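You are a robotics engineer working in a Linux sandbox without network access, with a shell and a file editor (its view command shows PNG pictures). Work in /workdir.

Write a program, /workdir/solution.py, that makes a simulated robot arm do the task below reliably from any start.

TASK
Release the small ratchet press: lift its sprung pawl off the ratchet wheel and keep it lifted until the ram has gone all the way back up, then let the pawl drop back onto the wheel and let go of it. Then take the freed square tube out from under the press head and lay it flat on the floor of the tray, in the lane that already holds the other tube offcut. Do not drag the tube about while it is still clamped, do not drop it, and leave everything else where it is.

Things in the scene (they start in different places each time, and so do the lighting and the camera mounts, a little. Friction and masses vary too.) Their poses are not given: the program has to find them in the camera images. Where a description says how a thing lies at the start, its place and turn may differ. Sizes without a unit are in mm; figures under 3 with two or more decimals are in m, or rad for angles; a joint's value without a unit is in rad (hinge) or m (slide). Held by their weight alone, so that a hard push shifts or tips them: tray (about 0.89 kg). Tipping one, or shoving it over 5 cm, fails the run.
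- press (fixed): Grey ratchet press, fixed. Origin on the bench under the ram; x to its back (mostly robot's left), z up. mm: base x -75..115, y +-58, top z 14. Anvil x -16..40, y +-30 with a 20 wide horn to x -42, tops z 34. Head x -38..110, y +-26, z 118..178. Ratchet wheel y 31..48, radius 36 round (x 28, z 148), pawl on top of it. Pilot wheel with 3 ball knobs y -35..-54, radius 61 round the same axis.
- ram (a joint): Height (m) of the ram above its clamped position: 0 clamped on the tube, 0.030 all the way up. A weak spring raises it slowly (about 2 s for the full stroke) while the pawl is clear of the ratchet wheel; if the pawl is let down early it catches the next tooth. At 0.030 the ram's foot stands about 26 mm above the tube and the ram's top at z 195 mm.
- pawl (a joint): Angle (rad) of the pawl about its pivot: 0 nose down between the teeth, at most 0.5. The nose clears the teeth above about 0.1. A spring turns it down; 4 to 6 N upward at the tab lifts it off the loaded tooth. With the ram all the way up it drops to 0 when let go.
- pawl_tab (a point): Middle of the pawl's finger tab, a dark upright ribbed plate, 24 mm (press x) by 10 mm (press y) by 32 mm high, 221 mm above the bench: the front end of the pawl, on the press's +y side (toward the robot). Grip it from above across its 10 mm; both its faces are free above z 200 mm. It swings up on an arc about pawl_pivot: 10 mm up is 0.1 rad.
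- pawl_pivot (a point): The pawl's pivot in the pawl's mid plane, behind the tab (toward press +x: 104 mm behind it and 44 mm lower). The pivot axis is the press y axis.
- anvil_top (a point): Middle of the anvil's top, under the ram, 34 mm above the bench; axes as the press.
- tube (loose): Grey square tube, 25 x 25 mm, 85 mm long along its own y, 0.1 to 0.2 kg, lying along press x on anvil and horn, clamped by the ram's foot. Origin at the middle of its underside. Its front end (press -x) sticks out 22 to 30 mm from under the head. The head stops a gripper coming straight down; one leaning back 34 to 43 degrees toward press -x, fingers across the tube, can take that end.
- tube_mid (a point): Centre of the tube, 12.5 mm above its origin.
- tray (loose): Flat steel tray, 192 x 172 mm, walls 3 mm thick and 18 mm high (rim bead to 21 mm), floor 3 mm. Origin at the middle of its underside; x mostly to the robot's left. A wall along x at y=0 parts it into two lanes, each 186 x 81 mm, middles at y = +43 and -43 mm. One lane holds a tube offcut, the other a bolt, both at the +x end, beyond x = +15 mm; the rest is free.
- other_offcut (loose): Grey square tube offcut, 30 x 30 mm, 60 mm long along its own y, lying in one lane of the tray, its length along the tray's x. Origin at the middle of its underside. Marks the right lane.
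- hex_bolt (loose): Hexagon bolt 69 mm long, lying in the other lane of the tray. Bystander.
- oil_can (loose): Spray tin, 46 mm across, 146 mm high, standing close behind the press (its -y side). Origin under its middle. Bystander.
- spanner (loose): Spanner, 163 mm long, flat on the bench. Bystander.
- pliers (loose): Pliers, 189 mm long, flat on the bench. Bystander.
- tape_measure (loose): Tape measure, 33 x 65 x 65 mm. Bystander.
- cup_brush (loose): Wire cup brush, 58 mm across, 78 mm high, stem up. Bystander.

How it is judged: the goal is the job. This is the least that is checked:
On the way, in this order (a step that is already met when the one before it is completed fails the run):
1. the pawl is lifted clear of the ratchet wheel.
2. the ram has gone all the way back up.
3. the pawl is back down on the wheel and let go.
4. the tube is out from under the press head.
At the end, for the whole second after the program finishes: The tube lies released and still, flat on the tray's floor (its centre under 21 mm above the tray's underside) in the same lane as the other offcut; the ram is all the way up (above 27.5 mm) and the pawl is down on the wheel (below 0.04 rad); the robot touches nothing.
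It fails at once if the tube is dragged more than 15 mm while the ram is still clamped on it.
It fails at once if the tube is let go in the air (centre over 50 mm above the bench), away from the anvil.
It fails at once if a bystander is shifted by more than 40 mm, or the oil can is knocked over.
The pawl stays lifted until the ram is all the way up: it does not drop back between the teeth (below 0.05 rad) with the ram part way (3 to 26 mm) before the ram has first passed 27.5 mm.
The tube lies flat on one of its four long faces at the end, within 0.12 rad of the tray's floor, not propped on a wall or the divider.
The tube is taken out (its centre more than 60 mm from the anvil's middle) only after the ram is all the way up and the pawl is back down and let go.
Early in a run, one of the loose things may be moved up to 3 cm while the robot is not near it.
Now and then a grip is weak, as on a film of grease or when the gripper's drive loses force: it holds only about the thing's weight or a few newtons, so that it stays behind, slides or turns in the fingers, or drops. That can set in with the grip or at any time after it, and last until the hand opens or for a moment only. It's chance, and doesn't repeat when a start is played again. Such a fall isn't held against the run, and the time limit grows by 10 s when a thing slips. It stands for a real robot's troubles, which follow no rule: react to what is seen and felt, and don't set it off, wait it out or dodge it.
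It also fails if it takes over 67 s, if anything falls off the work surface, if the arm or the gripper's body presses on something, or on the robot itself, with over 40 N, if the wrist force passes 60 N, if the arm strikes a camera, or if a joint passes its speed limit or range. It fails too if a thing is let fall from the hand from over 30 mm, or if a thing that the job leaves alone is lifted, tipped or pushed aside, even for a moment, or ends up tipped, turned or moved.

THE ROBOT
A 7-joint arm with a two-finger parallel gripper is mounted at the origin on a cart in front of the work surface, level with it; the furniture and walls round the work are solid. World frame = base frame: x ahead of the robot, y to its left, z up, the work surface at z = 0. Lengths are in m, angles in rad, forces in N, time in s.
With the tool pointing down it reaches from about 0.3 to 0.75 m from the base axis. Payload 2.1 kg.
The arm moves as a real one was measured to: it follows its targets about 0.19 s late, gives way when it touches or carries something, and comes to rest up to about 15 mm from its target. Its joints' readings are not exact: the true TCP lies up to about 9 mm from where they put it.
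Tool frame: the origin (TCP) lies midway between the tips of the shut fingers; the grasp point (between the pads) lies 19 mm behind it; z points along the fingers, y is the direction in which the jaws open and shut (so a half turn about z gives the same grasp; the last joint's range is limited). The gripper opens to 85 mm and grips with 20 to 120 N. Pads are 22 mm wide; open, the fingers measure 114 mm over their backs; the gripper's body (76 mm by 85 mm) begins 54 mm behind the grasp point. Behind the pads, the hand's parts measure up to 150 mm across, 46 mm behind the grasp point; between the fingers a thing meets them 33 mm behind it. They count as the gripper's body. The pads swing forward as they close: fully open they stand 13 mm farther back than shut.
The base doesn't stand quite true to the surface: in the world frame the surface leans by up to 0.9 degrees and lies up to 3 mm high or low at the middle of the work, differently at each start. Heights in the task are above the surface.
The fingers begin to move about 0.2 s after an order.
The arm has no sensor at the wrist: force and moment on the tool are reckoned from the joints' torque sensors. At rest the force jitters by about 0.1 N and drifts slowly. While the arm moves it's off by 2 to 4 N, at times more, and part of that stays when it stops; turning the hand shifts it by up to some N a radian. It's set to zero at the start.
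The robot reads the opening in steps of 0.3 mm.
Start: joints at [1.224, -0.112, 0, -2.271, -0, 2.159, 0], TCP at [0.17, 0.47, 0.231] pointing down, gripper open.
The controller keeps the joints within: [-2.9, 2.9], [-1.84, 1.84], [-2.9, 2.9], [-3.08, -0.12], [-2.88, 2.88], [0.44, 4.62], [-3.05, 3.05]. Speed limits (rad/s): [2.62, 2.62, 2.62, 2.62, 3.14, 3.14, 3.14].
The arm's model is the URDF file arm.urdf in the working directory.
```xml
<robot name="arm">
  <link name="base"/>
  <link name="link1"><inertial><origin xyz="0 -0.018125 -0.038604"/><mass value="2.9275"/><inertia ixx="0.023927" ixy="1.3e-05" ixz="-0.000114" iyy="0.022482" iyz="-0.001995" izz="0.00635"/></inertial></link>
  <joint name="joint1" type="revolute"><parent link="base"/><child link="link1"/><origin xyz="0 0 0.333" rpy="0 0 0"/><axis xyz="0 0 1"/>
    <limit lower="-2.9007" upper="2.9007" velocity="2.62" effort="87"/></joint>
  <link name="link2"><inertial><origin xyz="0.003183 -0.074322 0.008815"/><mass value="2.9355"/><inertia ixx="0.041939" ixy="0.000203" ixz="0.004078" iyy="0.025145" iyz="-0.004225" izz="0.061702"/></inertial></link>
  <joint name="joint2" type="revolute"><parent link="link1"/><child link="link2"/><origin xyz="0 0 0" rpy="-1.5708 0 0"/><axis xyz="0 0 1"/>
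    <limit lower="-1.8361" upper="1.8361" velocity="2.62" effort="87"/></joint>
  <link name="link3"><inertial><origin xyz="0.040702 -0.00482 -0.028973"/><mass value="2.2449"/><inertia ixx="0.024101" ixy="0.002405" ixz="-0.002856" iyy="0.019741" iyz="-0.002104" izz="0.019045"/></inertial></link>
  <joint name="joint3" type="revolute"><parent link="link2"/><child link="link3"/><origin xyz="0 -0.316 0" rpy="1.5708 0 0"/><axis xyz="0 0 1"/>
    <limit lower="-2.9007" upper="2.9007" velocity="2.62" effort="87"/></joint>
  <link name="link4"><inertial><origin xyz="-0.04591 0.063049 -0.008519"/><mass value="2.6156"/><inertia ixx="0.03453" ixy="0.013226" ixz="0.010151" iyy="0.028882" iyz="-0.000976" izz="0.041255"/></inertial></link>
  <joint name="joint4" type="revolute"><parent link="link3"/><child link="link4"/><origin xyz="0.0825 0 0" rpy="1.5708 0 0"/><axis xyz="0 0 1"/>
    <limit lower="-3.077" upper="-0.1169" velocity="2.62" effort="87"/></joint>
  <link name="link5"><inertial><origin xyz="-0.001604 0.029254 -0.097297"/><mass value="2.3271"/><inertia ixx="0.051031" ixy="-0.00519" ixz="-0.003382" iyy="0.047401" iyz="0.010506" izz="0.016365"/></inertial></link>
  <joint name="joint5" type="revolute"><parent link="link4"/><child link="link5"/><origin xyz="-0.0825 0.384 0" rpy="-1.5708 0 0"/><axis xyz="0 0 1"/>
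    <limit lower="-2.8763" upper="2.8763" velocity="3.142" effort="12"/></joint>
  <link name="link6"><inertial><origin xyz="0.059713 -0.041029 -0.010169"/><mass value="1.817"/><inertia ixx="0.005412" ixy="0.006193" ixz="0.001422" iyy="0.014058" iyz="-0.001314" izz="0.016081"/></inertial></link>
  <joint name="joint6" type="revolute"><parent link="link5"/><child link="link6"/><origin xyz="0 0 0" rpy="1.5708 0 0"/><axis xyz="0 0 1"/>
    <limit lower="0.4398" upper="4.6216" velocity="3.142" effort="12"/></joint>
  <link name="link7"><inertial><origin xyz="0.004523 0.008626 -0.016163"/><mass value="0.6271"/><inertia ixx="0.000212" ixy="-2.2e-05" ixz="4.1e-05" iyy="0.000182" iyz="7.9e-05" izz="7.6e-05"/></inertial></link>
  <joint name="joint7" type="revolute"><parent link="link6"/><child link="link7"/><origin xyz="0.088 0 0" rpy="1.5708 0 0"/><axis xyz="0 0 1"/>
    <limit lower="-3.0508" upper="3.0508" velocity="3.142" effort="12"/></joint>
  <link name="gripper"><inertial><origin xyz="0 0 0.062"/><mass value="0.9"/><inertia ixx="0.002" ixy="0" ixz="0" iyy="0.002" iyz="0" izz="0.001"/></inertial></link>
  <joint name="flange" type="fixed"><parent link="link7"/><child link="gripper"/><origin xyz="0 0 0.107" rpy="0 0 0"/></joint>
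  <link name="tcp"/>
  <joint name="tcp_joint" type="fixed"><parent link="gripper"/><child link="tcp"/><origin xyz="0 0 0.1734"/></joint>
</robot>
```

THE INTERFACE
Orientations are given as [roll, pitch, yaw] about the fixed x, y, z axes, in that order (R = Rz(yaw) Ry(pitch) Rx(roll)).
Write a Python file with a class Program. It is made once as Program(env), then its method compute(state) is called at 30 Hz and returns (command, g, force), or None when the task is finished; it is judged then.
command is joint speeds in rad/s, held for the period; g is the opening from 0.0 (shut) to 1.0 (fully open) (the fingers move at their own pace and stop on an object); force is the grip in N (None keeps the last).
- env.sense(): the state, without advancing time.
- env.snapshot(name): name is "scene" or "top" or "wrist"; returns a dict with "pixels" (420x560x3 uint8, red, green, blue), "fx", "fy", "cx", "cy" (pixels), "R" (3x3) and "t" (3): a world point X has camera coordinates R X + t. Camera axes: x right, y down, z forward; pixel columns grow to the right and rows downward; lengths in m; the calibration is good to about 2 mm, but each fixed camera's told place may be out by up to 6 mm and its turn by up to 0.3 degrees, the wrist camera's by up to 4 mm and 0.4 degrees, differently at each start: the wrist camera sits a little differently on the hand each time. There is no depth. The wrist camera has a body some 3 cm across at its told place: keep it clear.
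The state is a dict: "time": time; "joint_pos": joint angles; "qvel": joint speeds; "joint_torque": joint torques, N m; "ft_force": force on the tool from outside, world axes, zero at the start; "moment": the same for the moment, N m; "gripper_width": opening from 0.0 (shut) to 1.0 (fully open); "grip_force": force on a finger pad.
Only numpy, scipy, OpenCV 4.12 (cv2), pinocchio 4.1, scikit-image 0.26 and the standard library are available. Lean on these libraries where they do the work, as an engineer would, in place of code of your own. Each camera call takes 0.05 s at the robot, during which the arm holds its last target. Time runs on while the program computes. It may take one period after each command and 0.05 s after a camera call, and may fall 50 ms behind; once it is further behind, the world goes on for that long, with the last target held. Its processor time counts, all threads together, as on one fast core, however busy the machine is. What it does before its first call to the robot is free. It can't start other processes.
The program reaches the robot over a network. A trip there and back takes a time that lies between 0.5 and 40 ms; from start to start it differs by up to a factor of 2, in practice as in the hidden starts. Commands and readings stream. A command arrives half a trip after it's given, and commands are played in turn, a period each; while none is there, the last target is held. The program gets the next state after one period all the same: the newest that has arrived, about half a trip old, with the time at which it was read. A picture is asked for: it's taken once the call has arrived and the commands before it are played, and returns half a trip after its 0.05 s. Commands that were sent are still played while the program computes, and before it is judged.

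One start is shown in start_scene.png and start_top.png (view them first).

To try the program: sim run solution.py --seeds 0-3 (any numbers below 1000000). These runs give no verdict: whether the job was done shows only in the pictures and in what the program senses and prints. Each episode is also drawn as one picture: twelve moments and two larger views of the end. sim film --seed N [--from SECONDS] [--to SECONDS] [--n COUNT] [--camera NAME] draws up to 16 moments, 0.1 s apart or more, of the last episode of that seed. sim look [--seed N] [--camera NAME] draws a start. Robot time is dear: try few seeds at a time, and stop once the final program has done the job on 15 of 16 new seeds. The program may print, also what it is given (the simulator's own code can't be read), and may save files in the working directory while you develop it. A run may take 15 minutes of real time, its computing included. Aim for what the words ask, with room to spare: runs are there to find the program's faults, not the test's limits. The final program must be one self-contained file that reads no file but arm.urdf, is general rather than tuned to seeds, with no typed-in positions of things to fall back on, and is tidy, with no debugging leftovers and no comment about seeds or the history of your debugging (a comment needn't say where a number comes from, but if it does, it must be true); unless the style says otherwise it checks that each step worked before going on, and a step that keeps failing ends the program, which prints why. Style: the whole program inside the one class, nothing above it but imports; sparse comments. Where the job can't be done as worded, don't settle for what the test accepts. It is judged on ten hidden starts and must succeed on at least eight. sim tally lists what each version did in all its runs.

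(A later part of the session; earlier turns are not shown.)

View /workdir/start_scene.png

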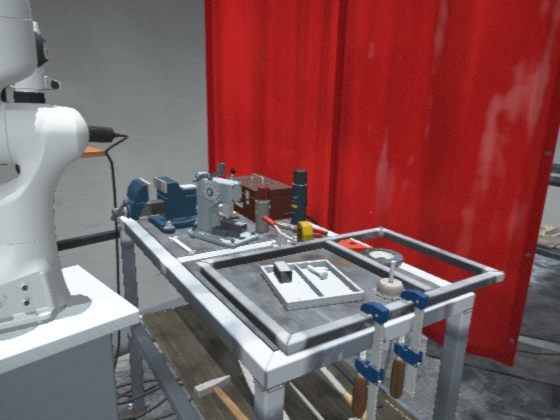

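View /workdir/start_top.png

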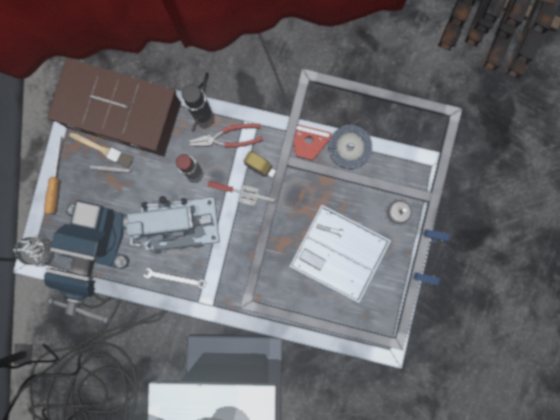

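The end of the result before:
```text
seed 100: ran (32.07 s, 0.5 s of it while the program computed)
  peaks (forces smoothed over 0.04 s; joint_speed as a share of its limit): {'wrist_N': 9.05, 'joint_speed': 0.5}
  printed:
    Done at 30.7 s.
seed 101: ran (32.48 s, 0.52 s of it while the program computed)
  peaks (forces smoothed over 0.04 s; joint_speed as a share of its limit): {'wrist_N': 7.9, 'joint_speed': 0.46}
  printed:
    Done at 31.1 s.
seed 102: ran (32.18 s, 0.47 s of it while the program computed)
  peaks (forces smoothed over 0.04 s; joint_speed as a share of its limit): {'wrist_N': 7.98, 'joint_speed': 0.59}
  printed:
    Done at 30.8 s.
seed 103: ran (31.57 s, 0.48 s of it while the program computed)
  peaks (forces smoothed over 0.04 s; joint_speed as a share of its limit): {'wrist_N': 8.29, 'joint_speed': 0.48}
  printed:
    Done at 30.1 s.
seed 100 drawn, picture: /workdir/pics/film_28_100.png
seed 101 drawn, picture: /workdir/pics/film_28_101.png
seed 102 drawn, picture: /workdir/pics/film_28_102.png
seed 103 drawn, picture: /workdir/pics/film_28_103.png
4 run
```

```bash
cd /workdir && cat > dev/ends.py <<'E'
import sys,glob,cv2,numpy as np,os
I=[]
for n in sys.argv[1:]:
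    f=max(glob.glob(f'pics/film_*_{n}.png'),key=os.path.getmtime); im=cv2.imread(f)[675:].copy(); cv2.putText(im,n,(520,30),0,.9,(0,255,255),2); I.append(im)
cv2.imwrite('m.png',np.vstack(I))
E
python3 dev/ends.py 100 101 102 103; sim tally | tail -2
```

View /workdir/m.png

```text
version 19, dev/run.py: 1 runs, on seeds 54; peak wrist force 7 N, highest fall 0 mm, largest shift of a thing to be left alone 0 mm
version 20, solution.py as it stands: 4 runs, on seeds 100-103; peak wrist force 9 N, highest fall 0 mm, largest shift of a thing to be left alone 0 mm
```

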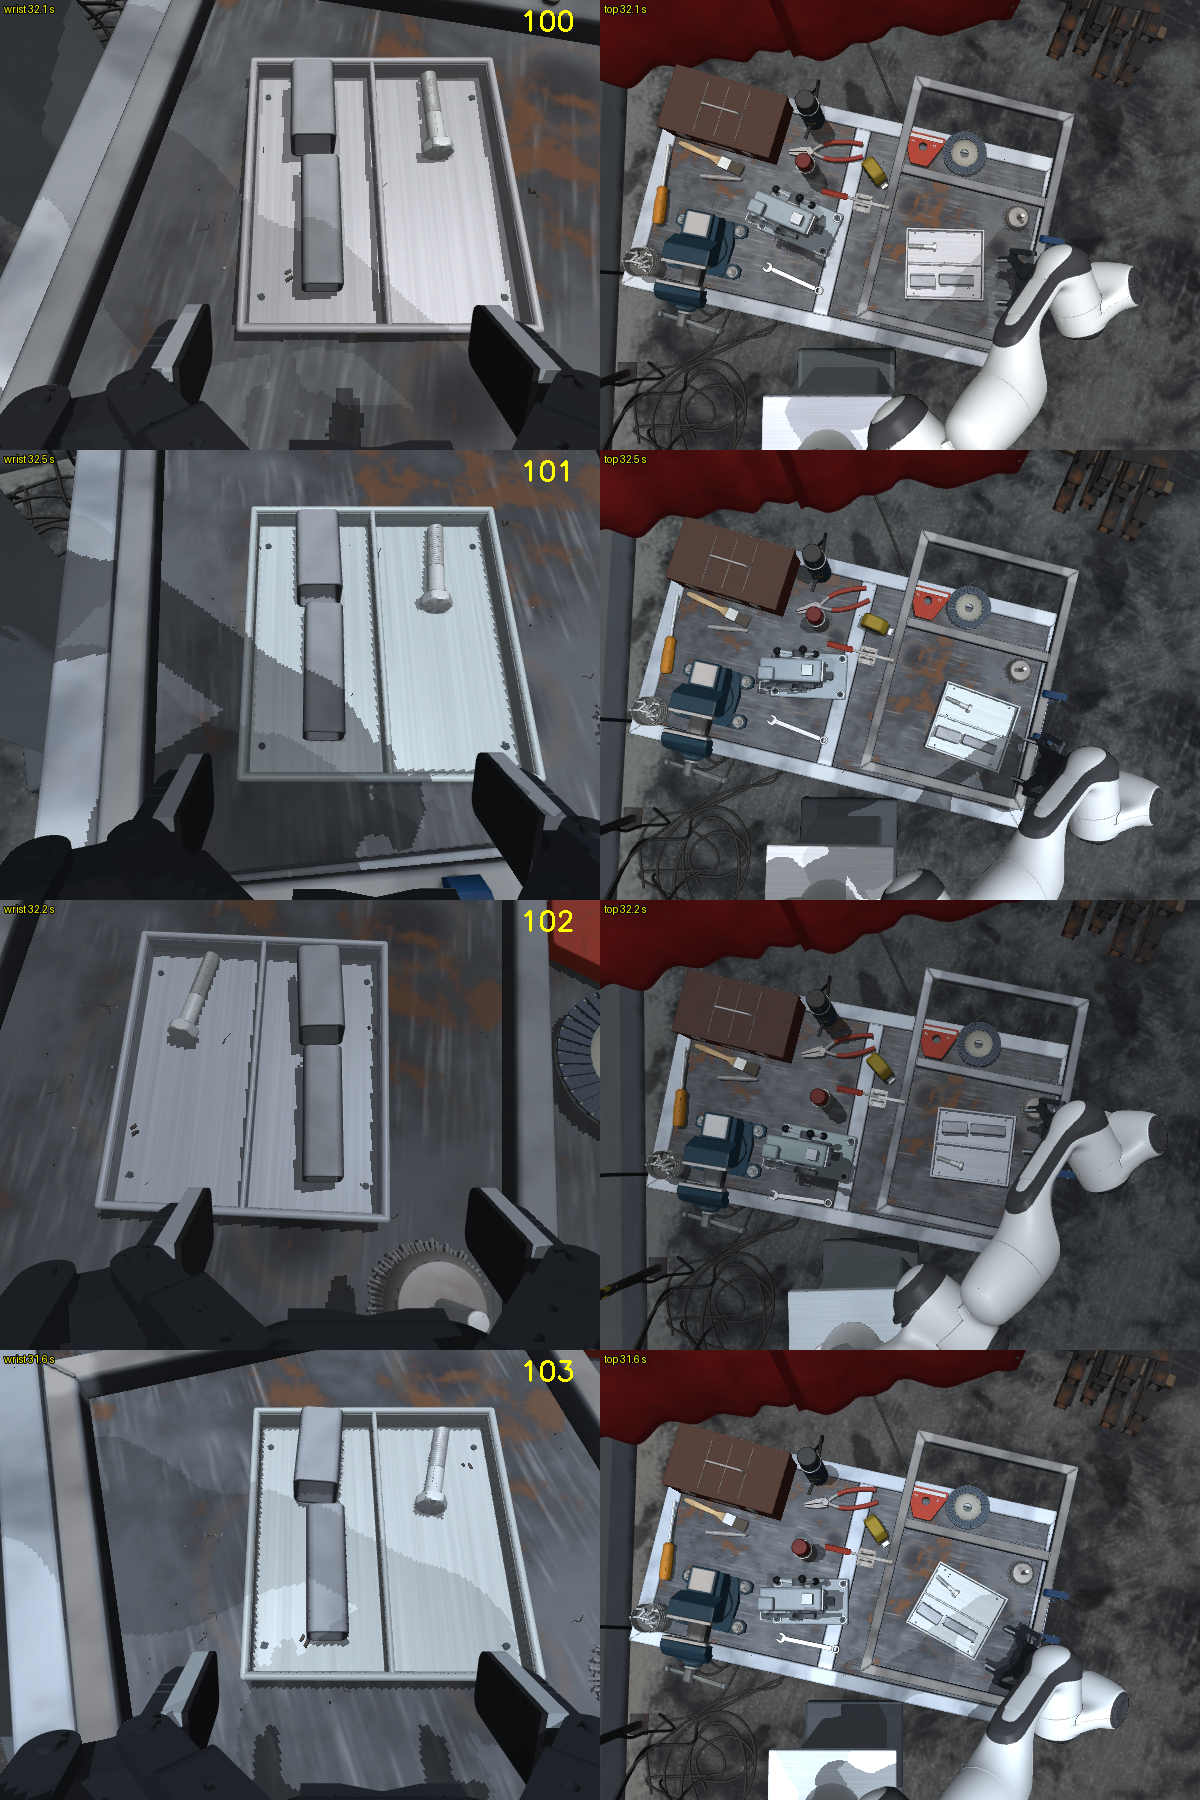

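```bash
cd /workdir && sim run solution.py --seeds 104-107 | grep -v drawn; python3 dev/ends.py 104 105 106 107; sim tally | tail -1
```

View /workdir/m.png

```text
seed 104: ran (37.73 s, 0.5 s of it while the program computed)
  peaks (forces smoothed over 0.04 s; joint_speed as a share of its limit): {'wrist_N': 9.18, 'joint_speed': 0.46}
  printed:
    The tube has turned or slid in the fingers.
    Done at 36.3 s.
seed 105: ran (32.18 s, 0.53 s of it while the program computed)
  peaks (forces smoothed over 0.04 s; joint_speed as a share of its limit): {'wrist_N': 7.07, 'joint_speed': 0.46}
  printed:
    Done at 30.8 s.
seed 106: ran (32.47 s, 0.46 s of it while the program computed)
  peaks (forces smoothed over 0.04 s; joint_speed as a share of its limit): {'wrist_N': 7.15, 'joint_speed': 0.47}
  printed:
    Done at 31.0 s.
seed 107: ran (31.97 s, 0.47 s of it while the program computed)
  peaks (forces smoothed over 0.04 s; joint_speed as a share of its limit): {'wrist_N': 6.03, 'joint_speed': 0.49}
  printed:
    Done at 30.6 s.
4 run
version 20, solution.py as it stands: 8 runs, on seeds 100-107; peak wrist force 9 N, highest fall 0 mm, largest shift of a thing to be left alone 0 mm
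```

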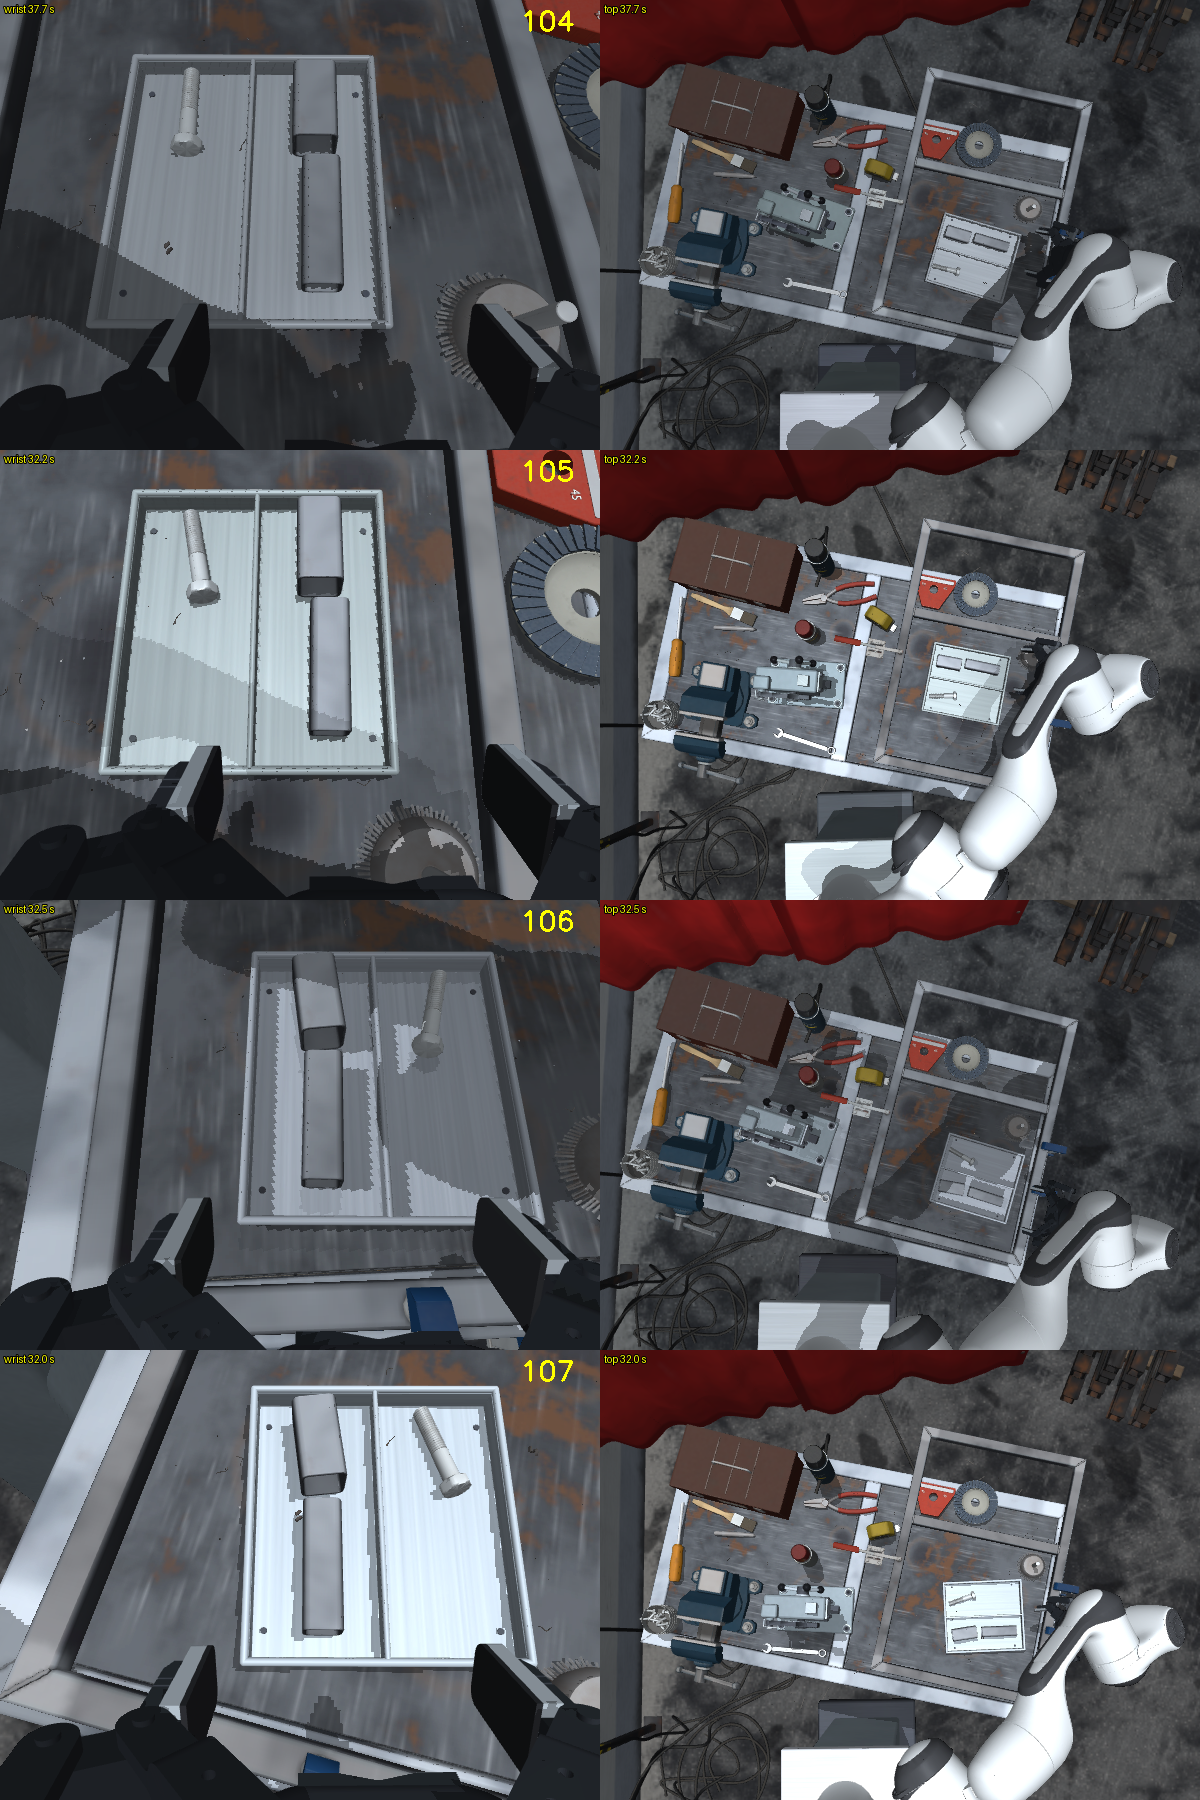

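```bash
cd /workdir && sim film --seed 104 --from 22.5 --to 33.5 --n 12 --camera wrist
```

```text
picture: /workdir/pics/part_2_104.png
```

View /workdir/pics/part_2_104.png

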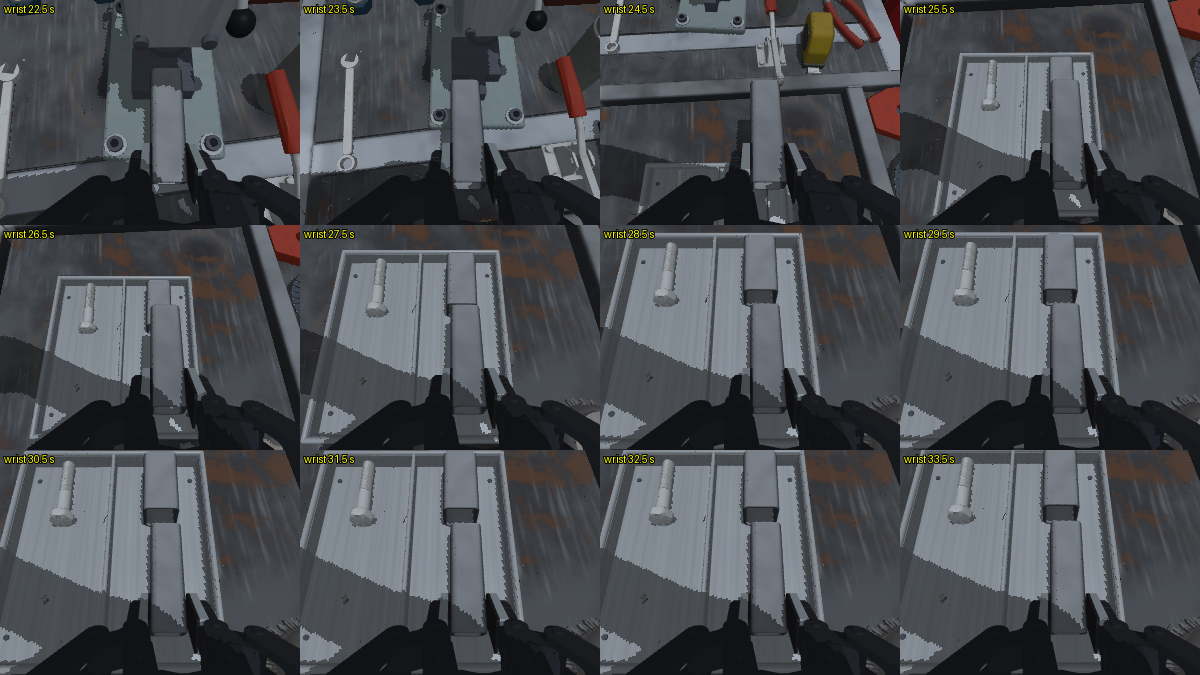

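```bash
cd /workdir && sim run solution.py --seeds 108-111 | grep -v drawn; python3 dev/ends.py 108 109 110 111; sim tally | tail -1
```

View /workdir/m.png

```text
seed 108: ran (35.03 s, 0.5 s of it while the program computed)
  peaks (forces smoothed over 0.04 s; joint_speed as a share of its limit): {'wrist_N': 6.8, 'joint_speed': 0.48}
  printed:
    The tube has turned or slid in the fingers.
    Done at 33.6 s.
seed 109: ran (31.97 s, 0.49 s of it while the program computed)
  peaks (forces smoothed over 0.04 s; joint_speed as a share of its limit): {'wrist_N': 6.71, 'joint_speed': 0.46}
  printed:
    Done at 30.5 s.
seed 110: ran (32.33 s, 0.58 s of it while the program computed)
  peaks (forces smoothed over 0.04 s; joint_speed as a share of its limit): {'wrist_N': 7.17, 'joint_speed': 0.47}
  printed:
    Done at 30.9 s.
seed 111: ran (31.89 s, 0.59 s of it while the program computed)
  peaks (forces smoothed over 0.04 s; joint_speed as a share of its limit): {'wrist_N': 7.85, 'joint_speed': 0.56}
  printed:
    Done at 30.5 s.
4 run
version 20, solution.py as it stands: 12 runs, on seeds 100-111; peak wrist force 9 N, highest fall 0 mm, largest shift of a thing to be left alone 0 mm
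```

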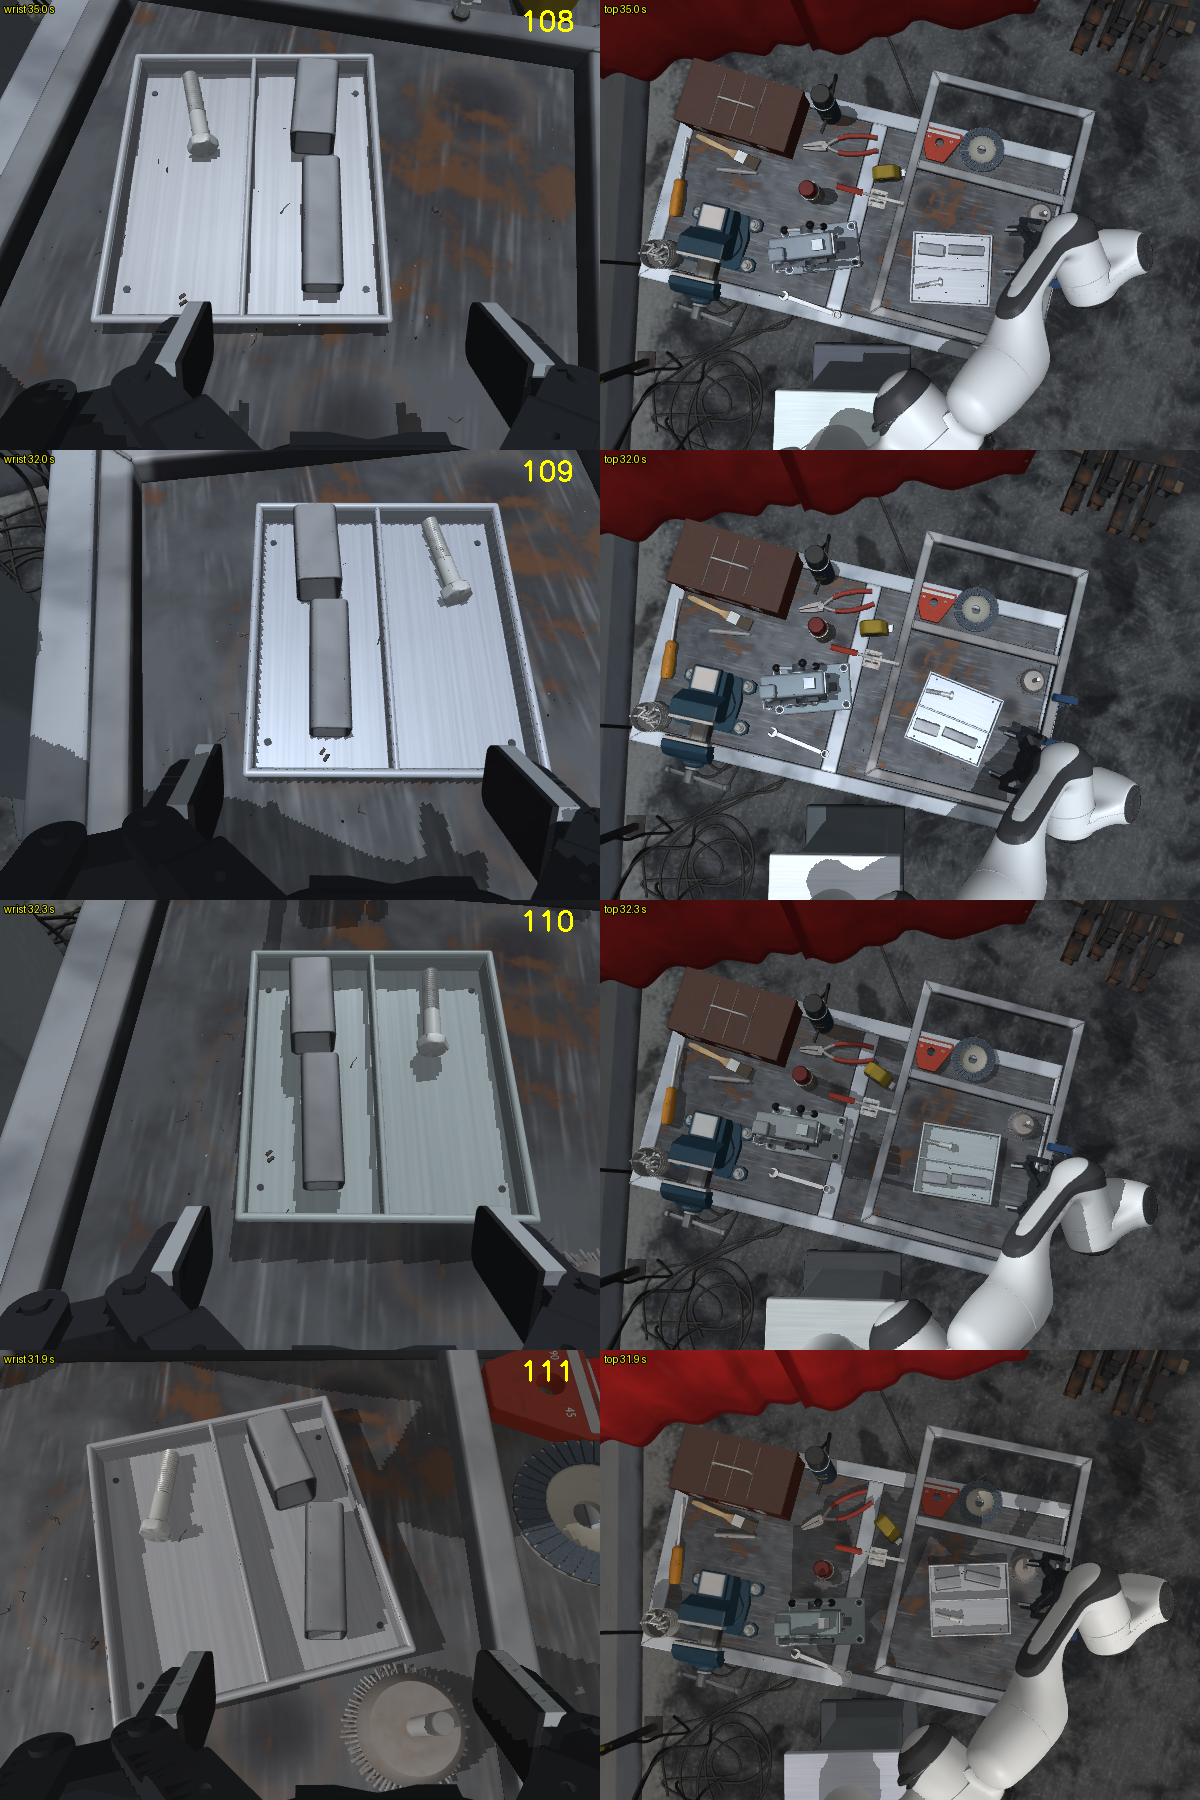

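```bash
cd /workdir && sim run solution.py --seeds 112-115 | grep -v drawn; python3 dev/ends.py 112 113 114 115; sim tally | tail -1; sim film --seed 115 --from 5 --to 12.7 --n 12 --camera wrist; sim film --seed 108 --from 21.5 --to 31 --n 8 --camera wrist
```

View /workdir/m.png

```text
seed 112: ran (32.09 s, 0.51 s of it while the program computed)
  peaks (forces smoothed over 0.04 s; joint_speed as a share of its limit): {'wrist_N': 6.09, 'joint_speed': 0.47}
  printed:
    Done at 30.6 s.
seed 113: ran (31.91 s, 0.64 s of it while the program computed)
  peaks (forces smoothed over 0.04 s; joint_speed as a share of its limit): {'wrist_N': 8.36, 'joint_speed': 0.47}
  printed:
    Done at 30.5 s.
seed 114: ran (32.32 s, 0.49 s of it while the program computed)
  peaks (forces smoothed over 0.04 s; joint_speed as a share of its limit): {'wrist_N': 7.84, 'joint_speed': 0.47}
  printed:
    Done at 30.9 s.
seed 115: ran (32.52 s, 0.45 s of it while the program computed)
  peaks (forces smoothed over 0.04 s; joint_speed as a share of its limit): {'wrist_N': 6.61, 'joint_speed': 0.45}
  printed:
    Done at 31.1 s.
4 run
version 20, solution.py as it stands: 16 runs, on seeds 100-115; peak wrist force 9 N, highest fall 0 mm, largest shift of a thing to be left alone 0 mm
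picture: /workdir/pics/part_3_115.png
picture: /workdir/pics/part_4_108.png
```

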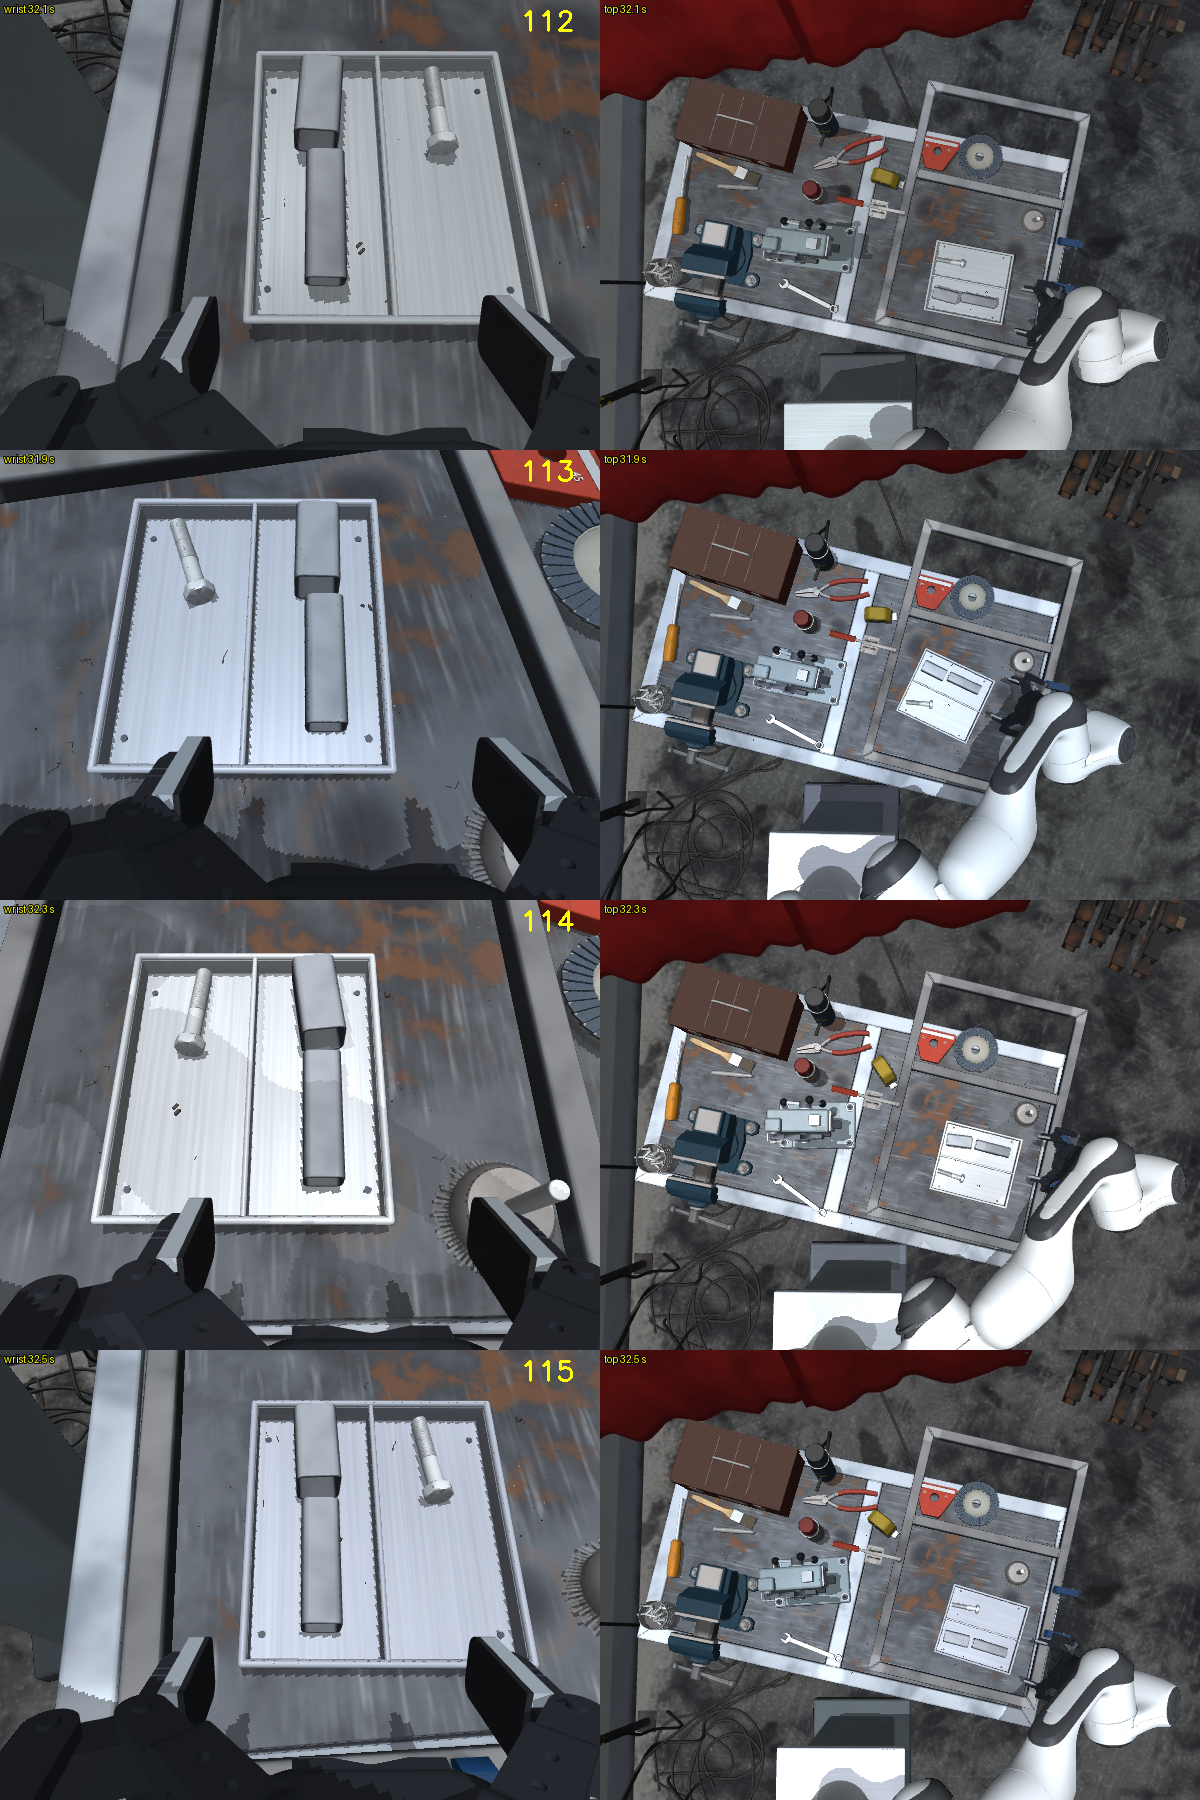

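View /workdir/pics/part_3_115.png

View /workdir/pics/part_4_108.png

```bash
cd /workdir && grep -n "#" solution.py; grep -niE "seed|debug|open\(|pickle|note" solution.py; sim tally | tail -11
```

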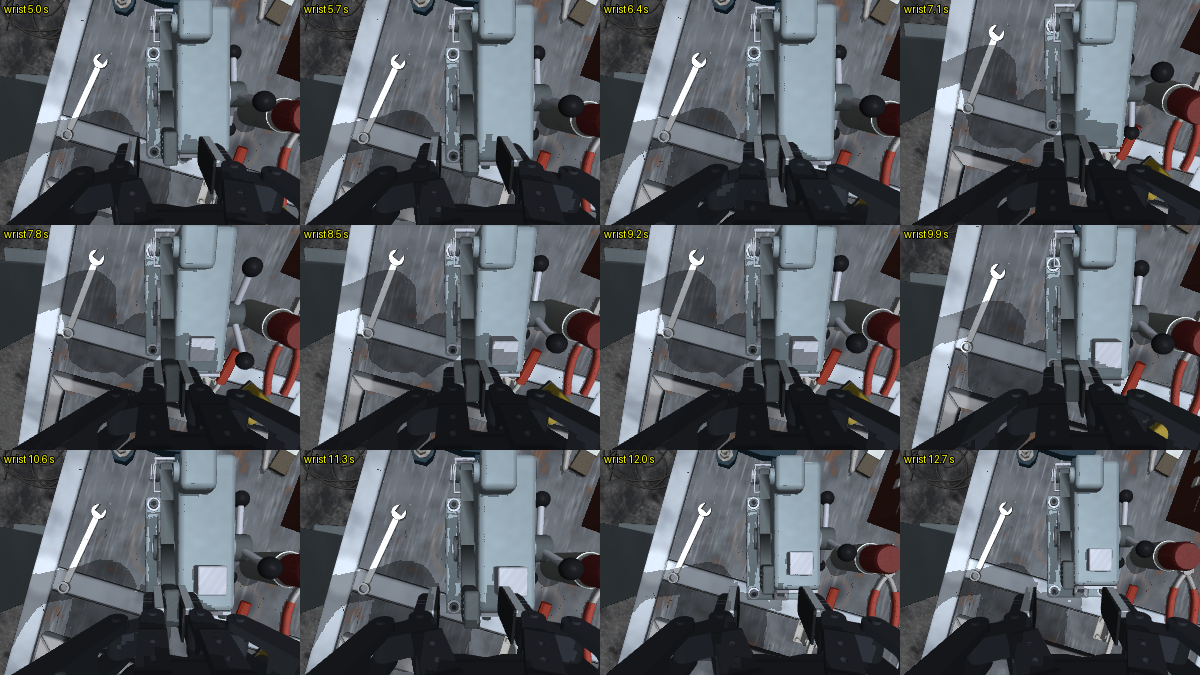

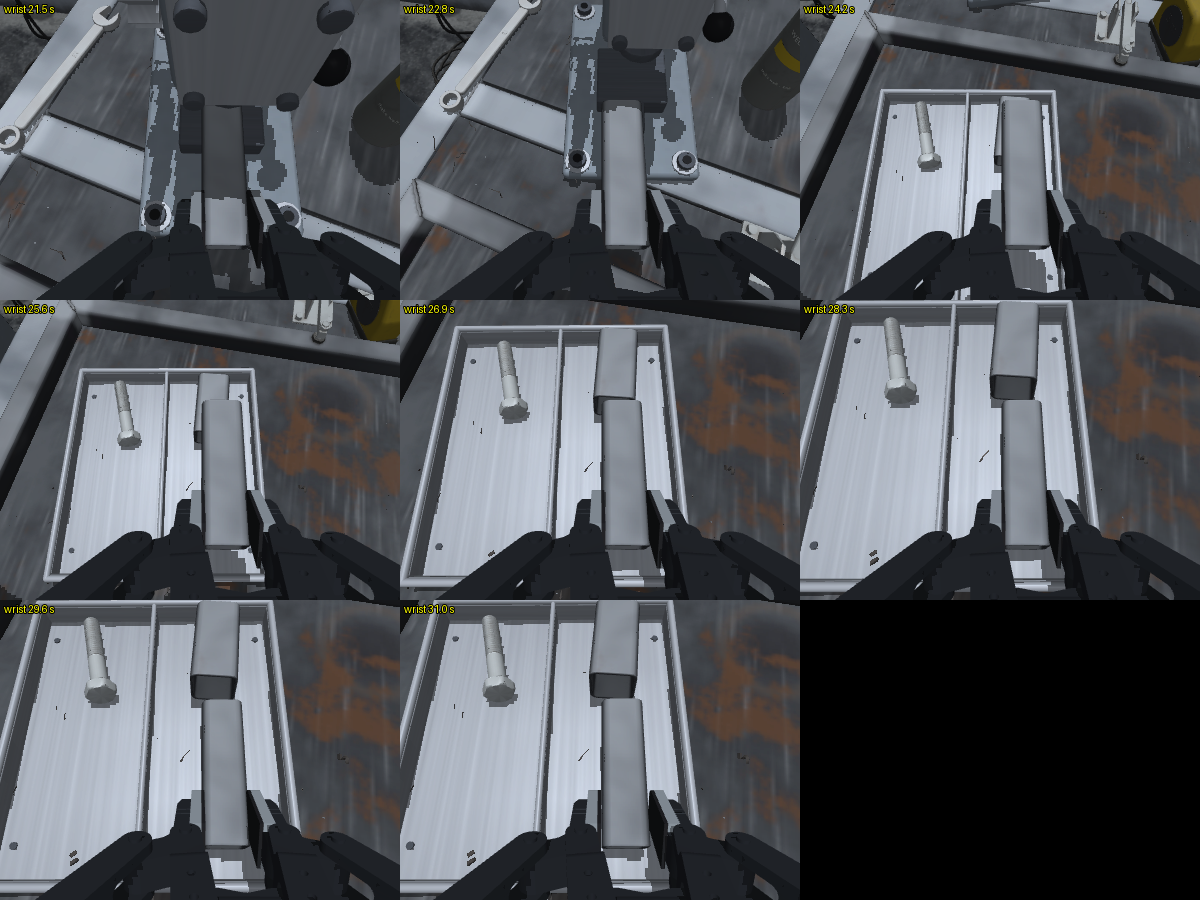

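```text
21:    # The arm's own spring, damper (joints, then flange shift and turn) and friction, fitted to its logged motion.
27:    LIGHT_GRIP = 0.0246  # opening at which the pads press on the tube with about 10 N
29:    # Each open pad's light side in the wrist picture when the camera is at its told place.
33:    # Screw sockets on the press's base and dots on the tray's floor, in their own frames.
38:    # Angle of the pilot wheel's top knob with the ram clamped, and the wheel's turn over the ram's stroke.
40:    TUBE, OFFCUT = (0.0425, 0.0125), (0.030, 0.015)  # half length, half width
75:    # ---- the job
307:        # Upward and toward the robot, away from the things on the bench.
411:            pads[0] -= np.clip((self.here() - arc(0))[2, 3] - 0.004, 0, 0.012)  # it may have slid down too
446:    # ---- motion
549:    # ---- geometry
626:    # ---- pictures
841:        # A mark that does not fit the others is left out.
version 10, dev/run.py: 1 runs, on seeds 10; peak wrist force 8 N, highest fall 0 mm, largest shift of a thing to be left alone 0 mm
version 11, dev/run.py: 1 runs, on seeds 9; peak wrist force 44 N, highest fall 0 mm, largest shift of a thing to be left alone 3 mm
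version 12, dev/run.py: 1 runs, on seeds 10; peak wrist force 27 N, highest fall 0 mm, largest shift of a thing to be left alone 3 mm
version 13, dev/run.py: 1 runs, on seeds 9; peak wrist force 6 N, highest fall 0 mm, largest shift of a thing to be left alone 3 mm
version 14, dev/run.py: 1 runs, on seeds 9; peak wrist force 13 N, highest fall 0 mm, largest shift of a thing to be left alone 0 mm
version 15, dev/run.py: 1 runs, on seeds 11; peak wrist force 9 N, highest fall 0 mm, largest shift of a thing to be left alone 0 mm
version 16, dev/run.py: 1 runs, on seeds 12; peak wrist force 8 N, highest fall 0 mm, largest shift of a thing to be left alone 0 mm
version 17, dev/run.py: 1 runs, on seeds 13; peak wrist force 9 N, highest fall 71 mm, largest shift of a thing to be left alone 14 mm
version 18, dev/run.py: 1 runs, on seeds 14; peak wrist force 8 N, highest fall 35 mm, largest shift of a thing to be left alone 0 mm
version 19, dev/run.py: 1 runs, on seeds 54; peak wrist force 7 N, highest fall 0 mm, largest shift of a thing to be left alone 0 mm
version 20, solution.py as it stands: 16 runs, on seeds 100-115; peak wrist force 9 N, highest fall 0 mm, largest shift of a thing to be left alone 0 mm
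```

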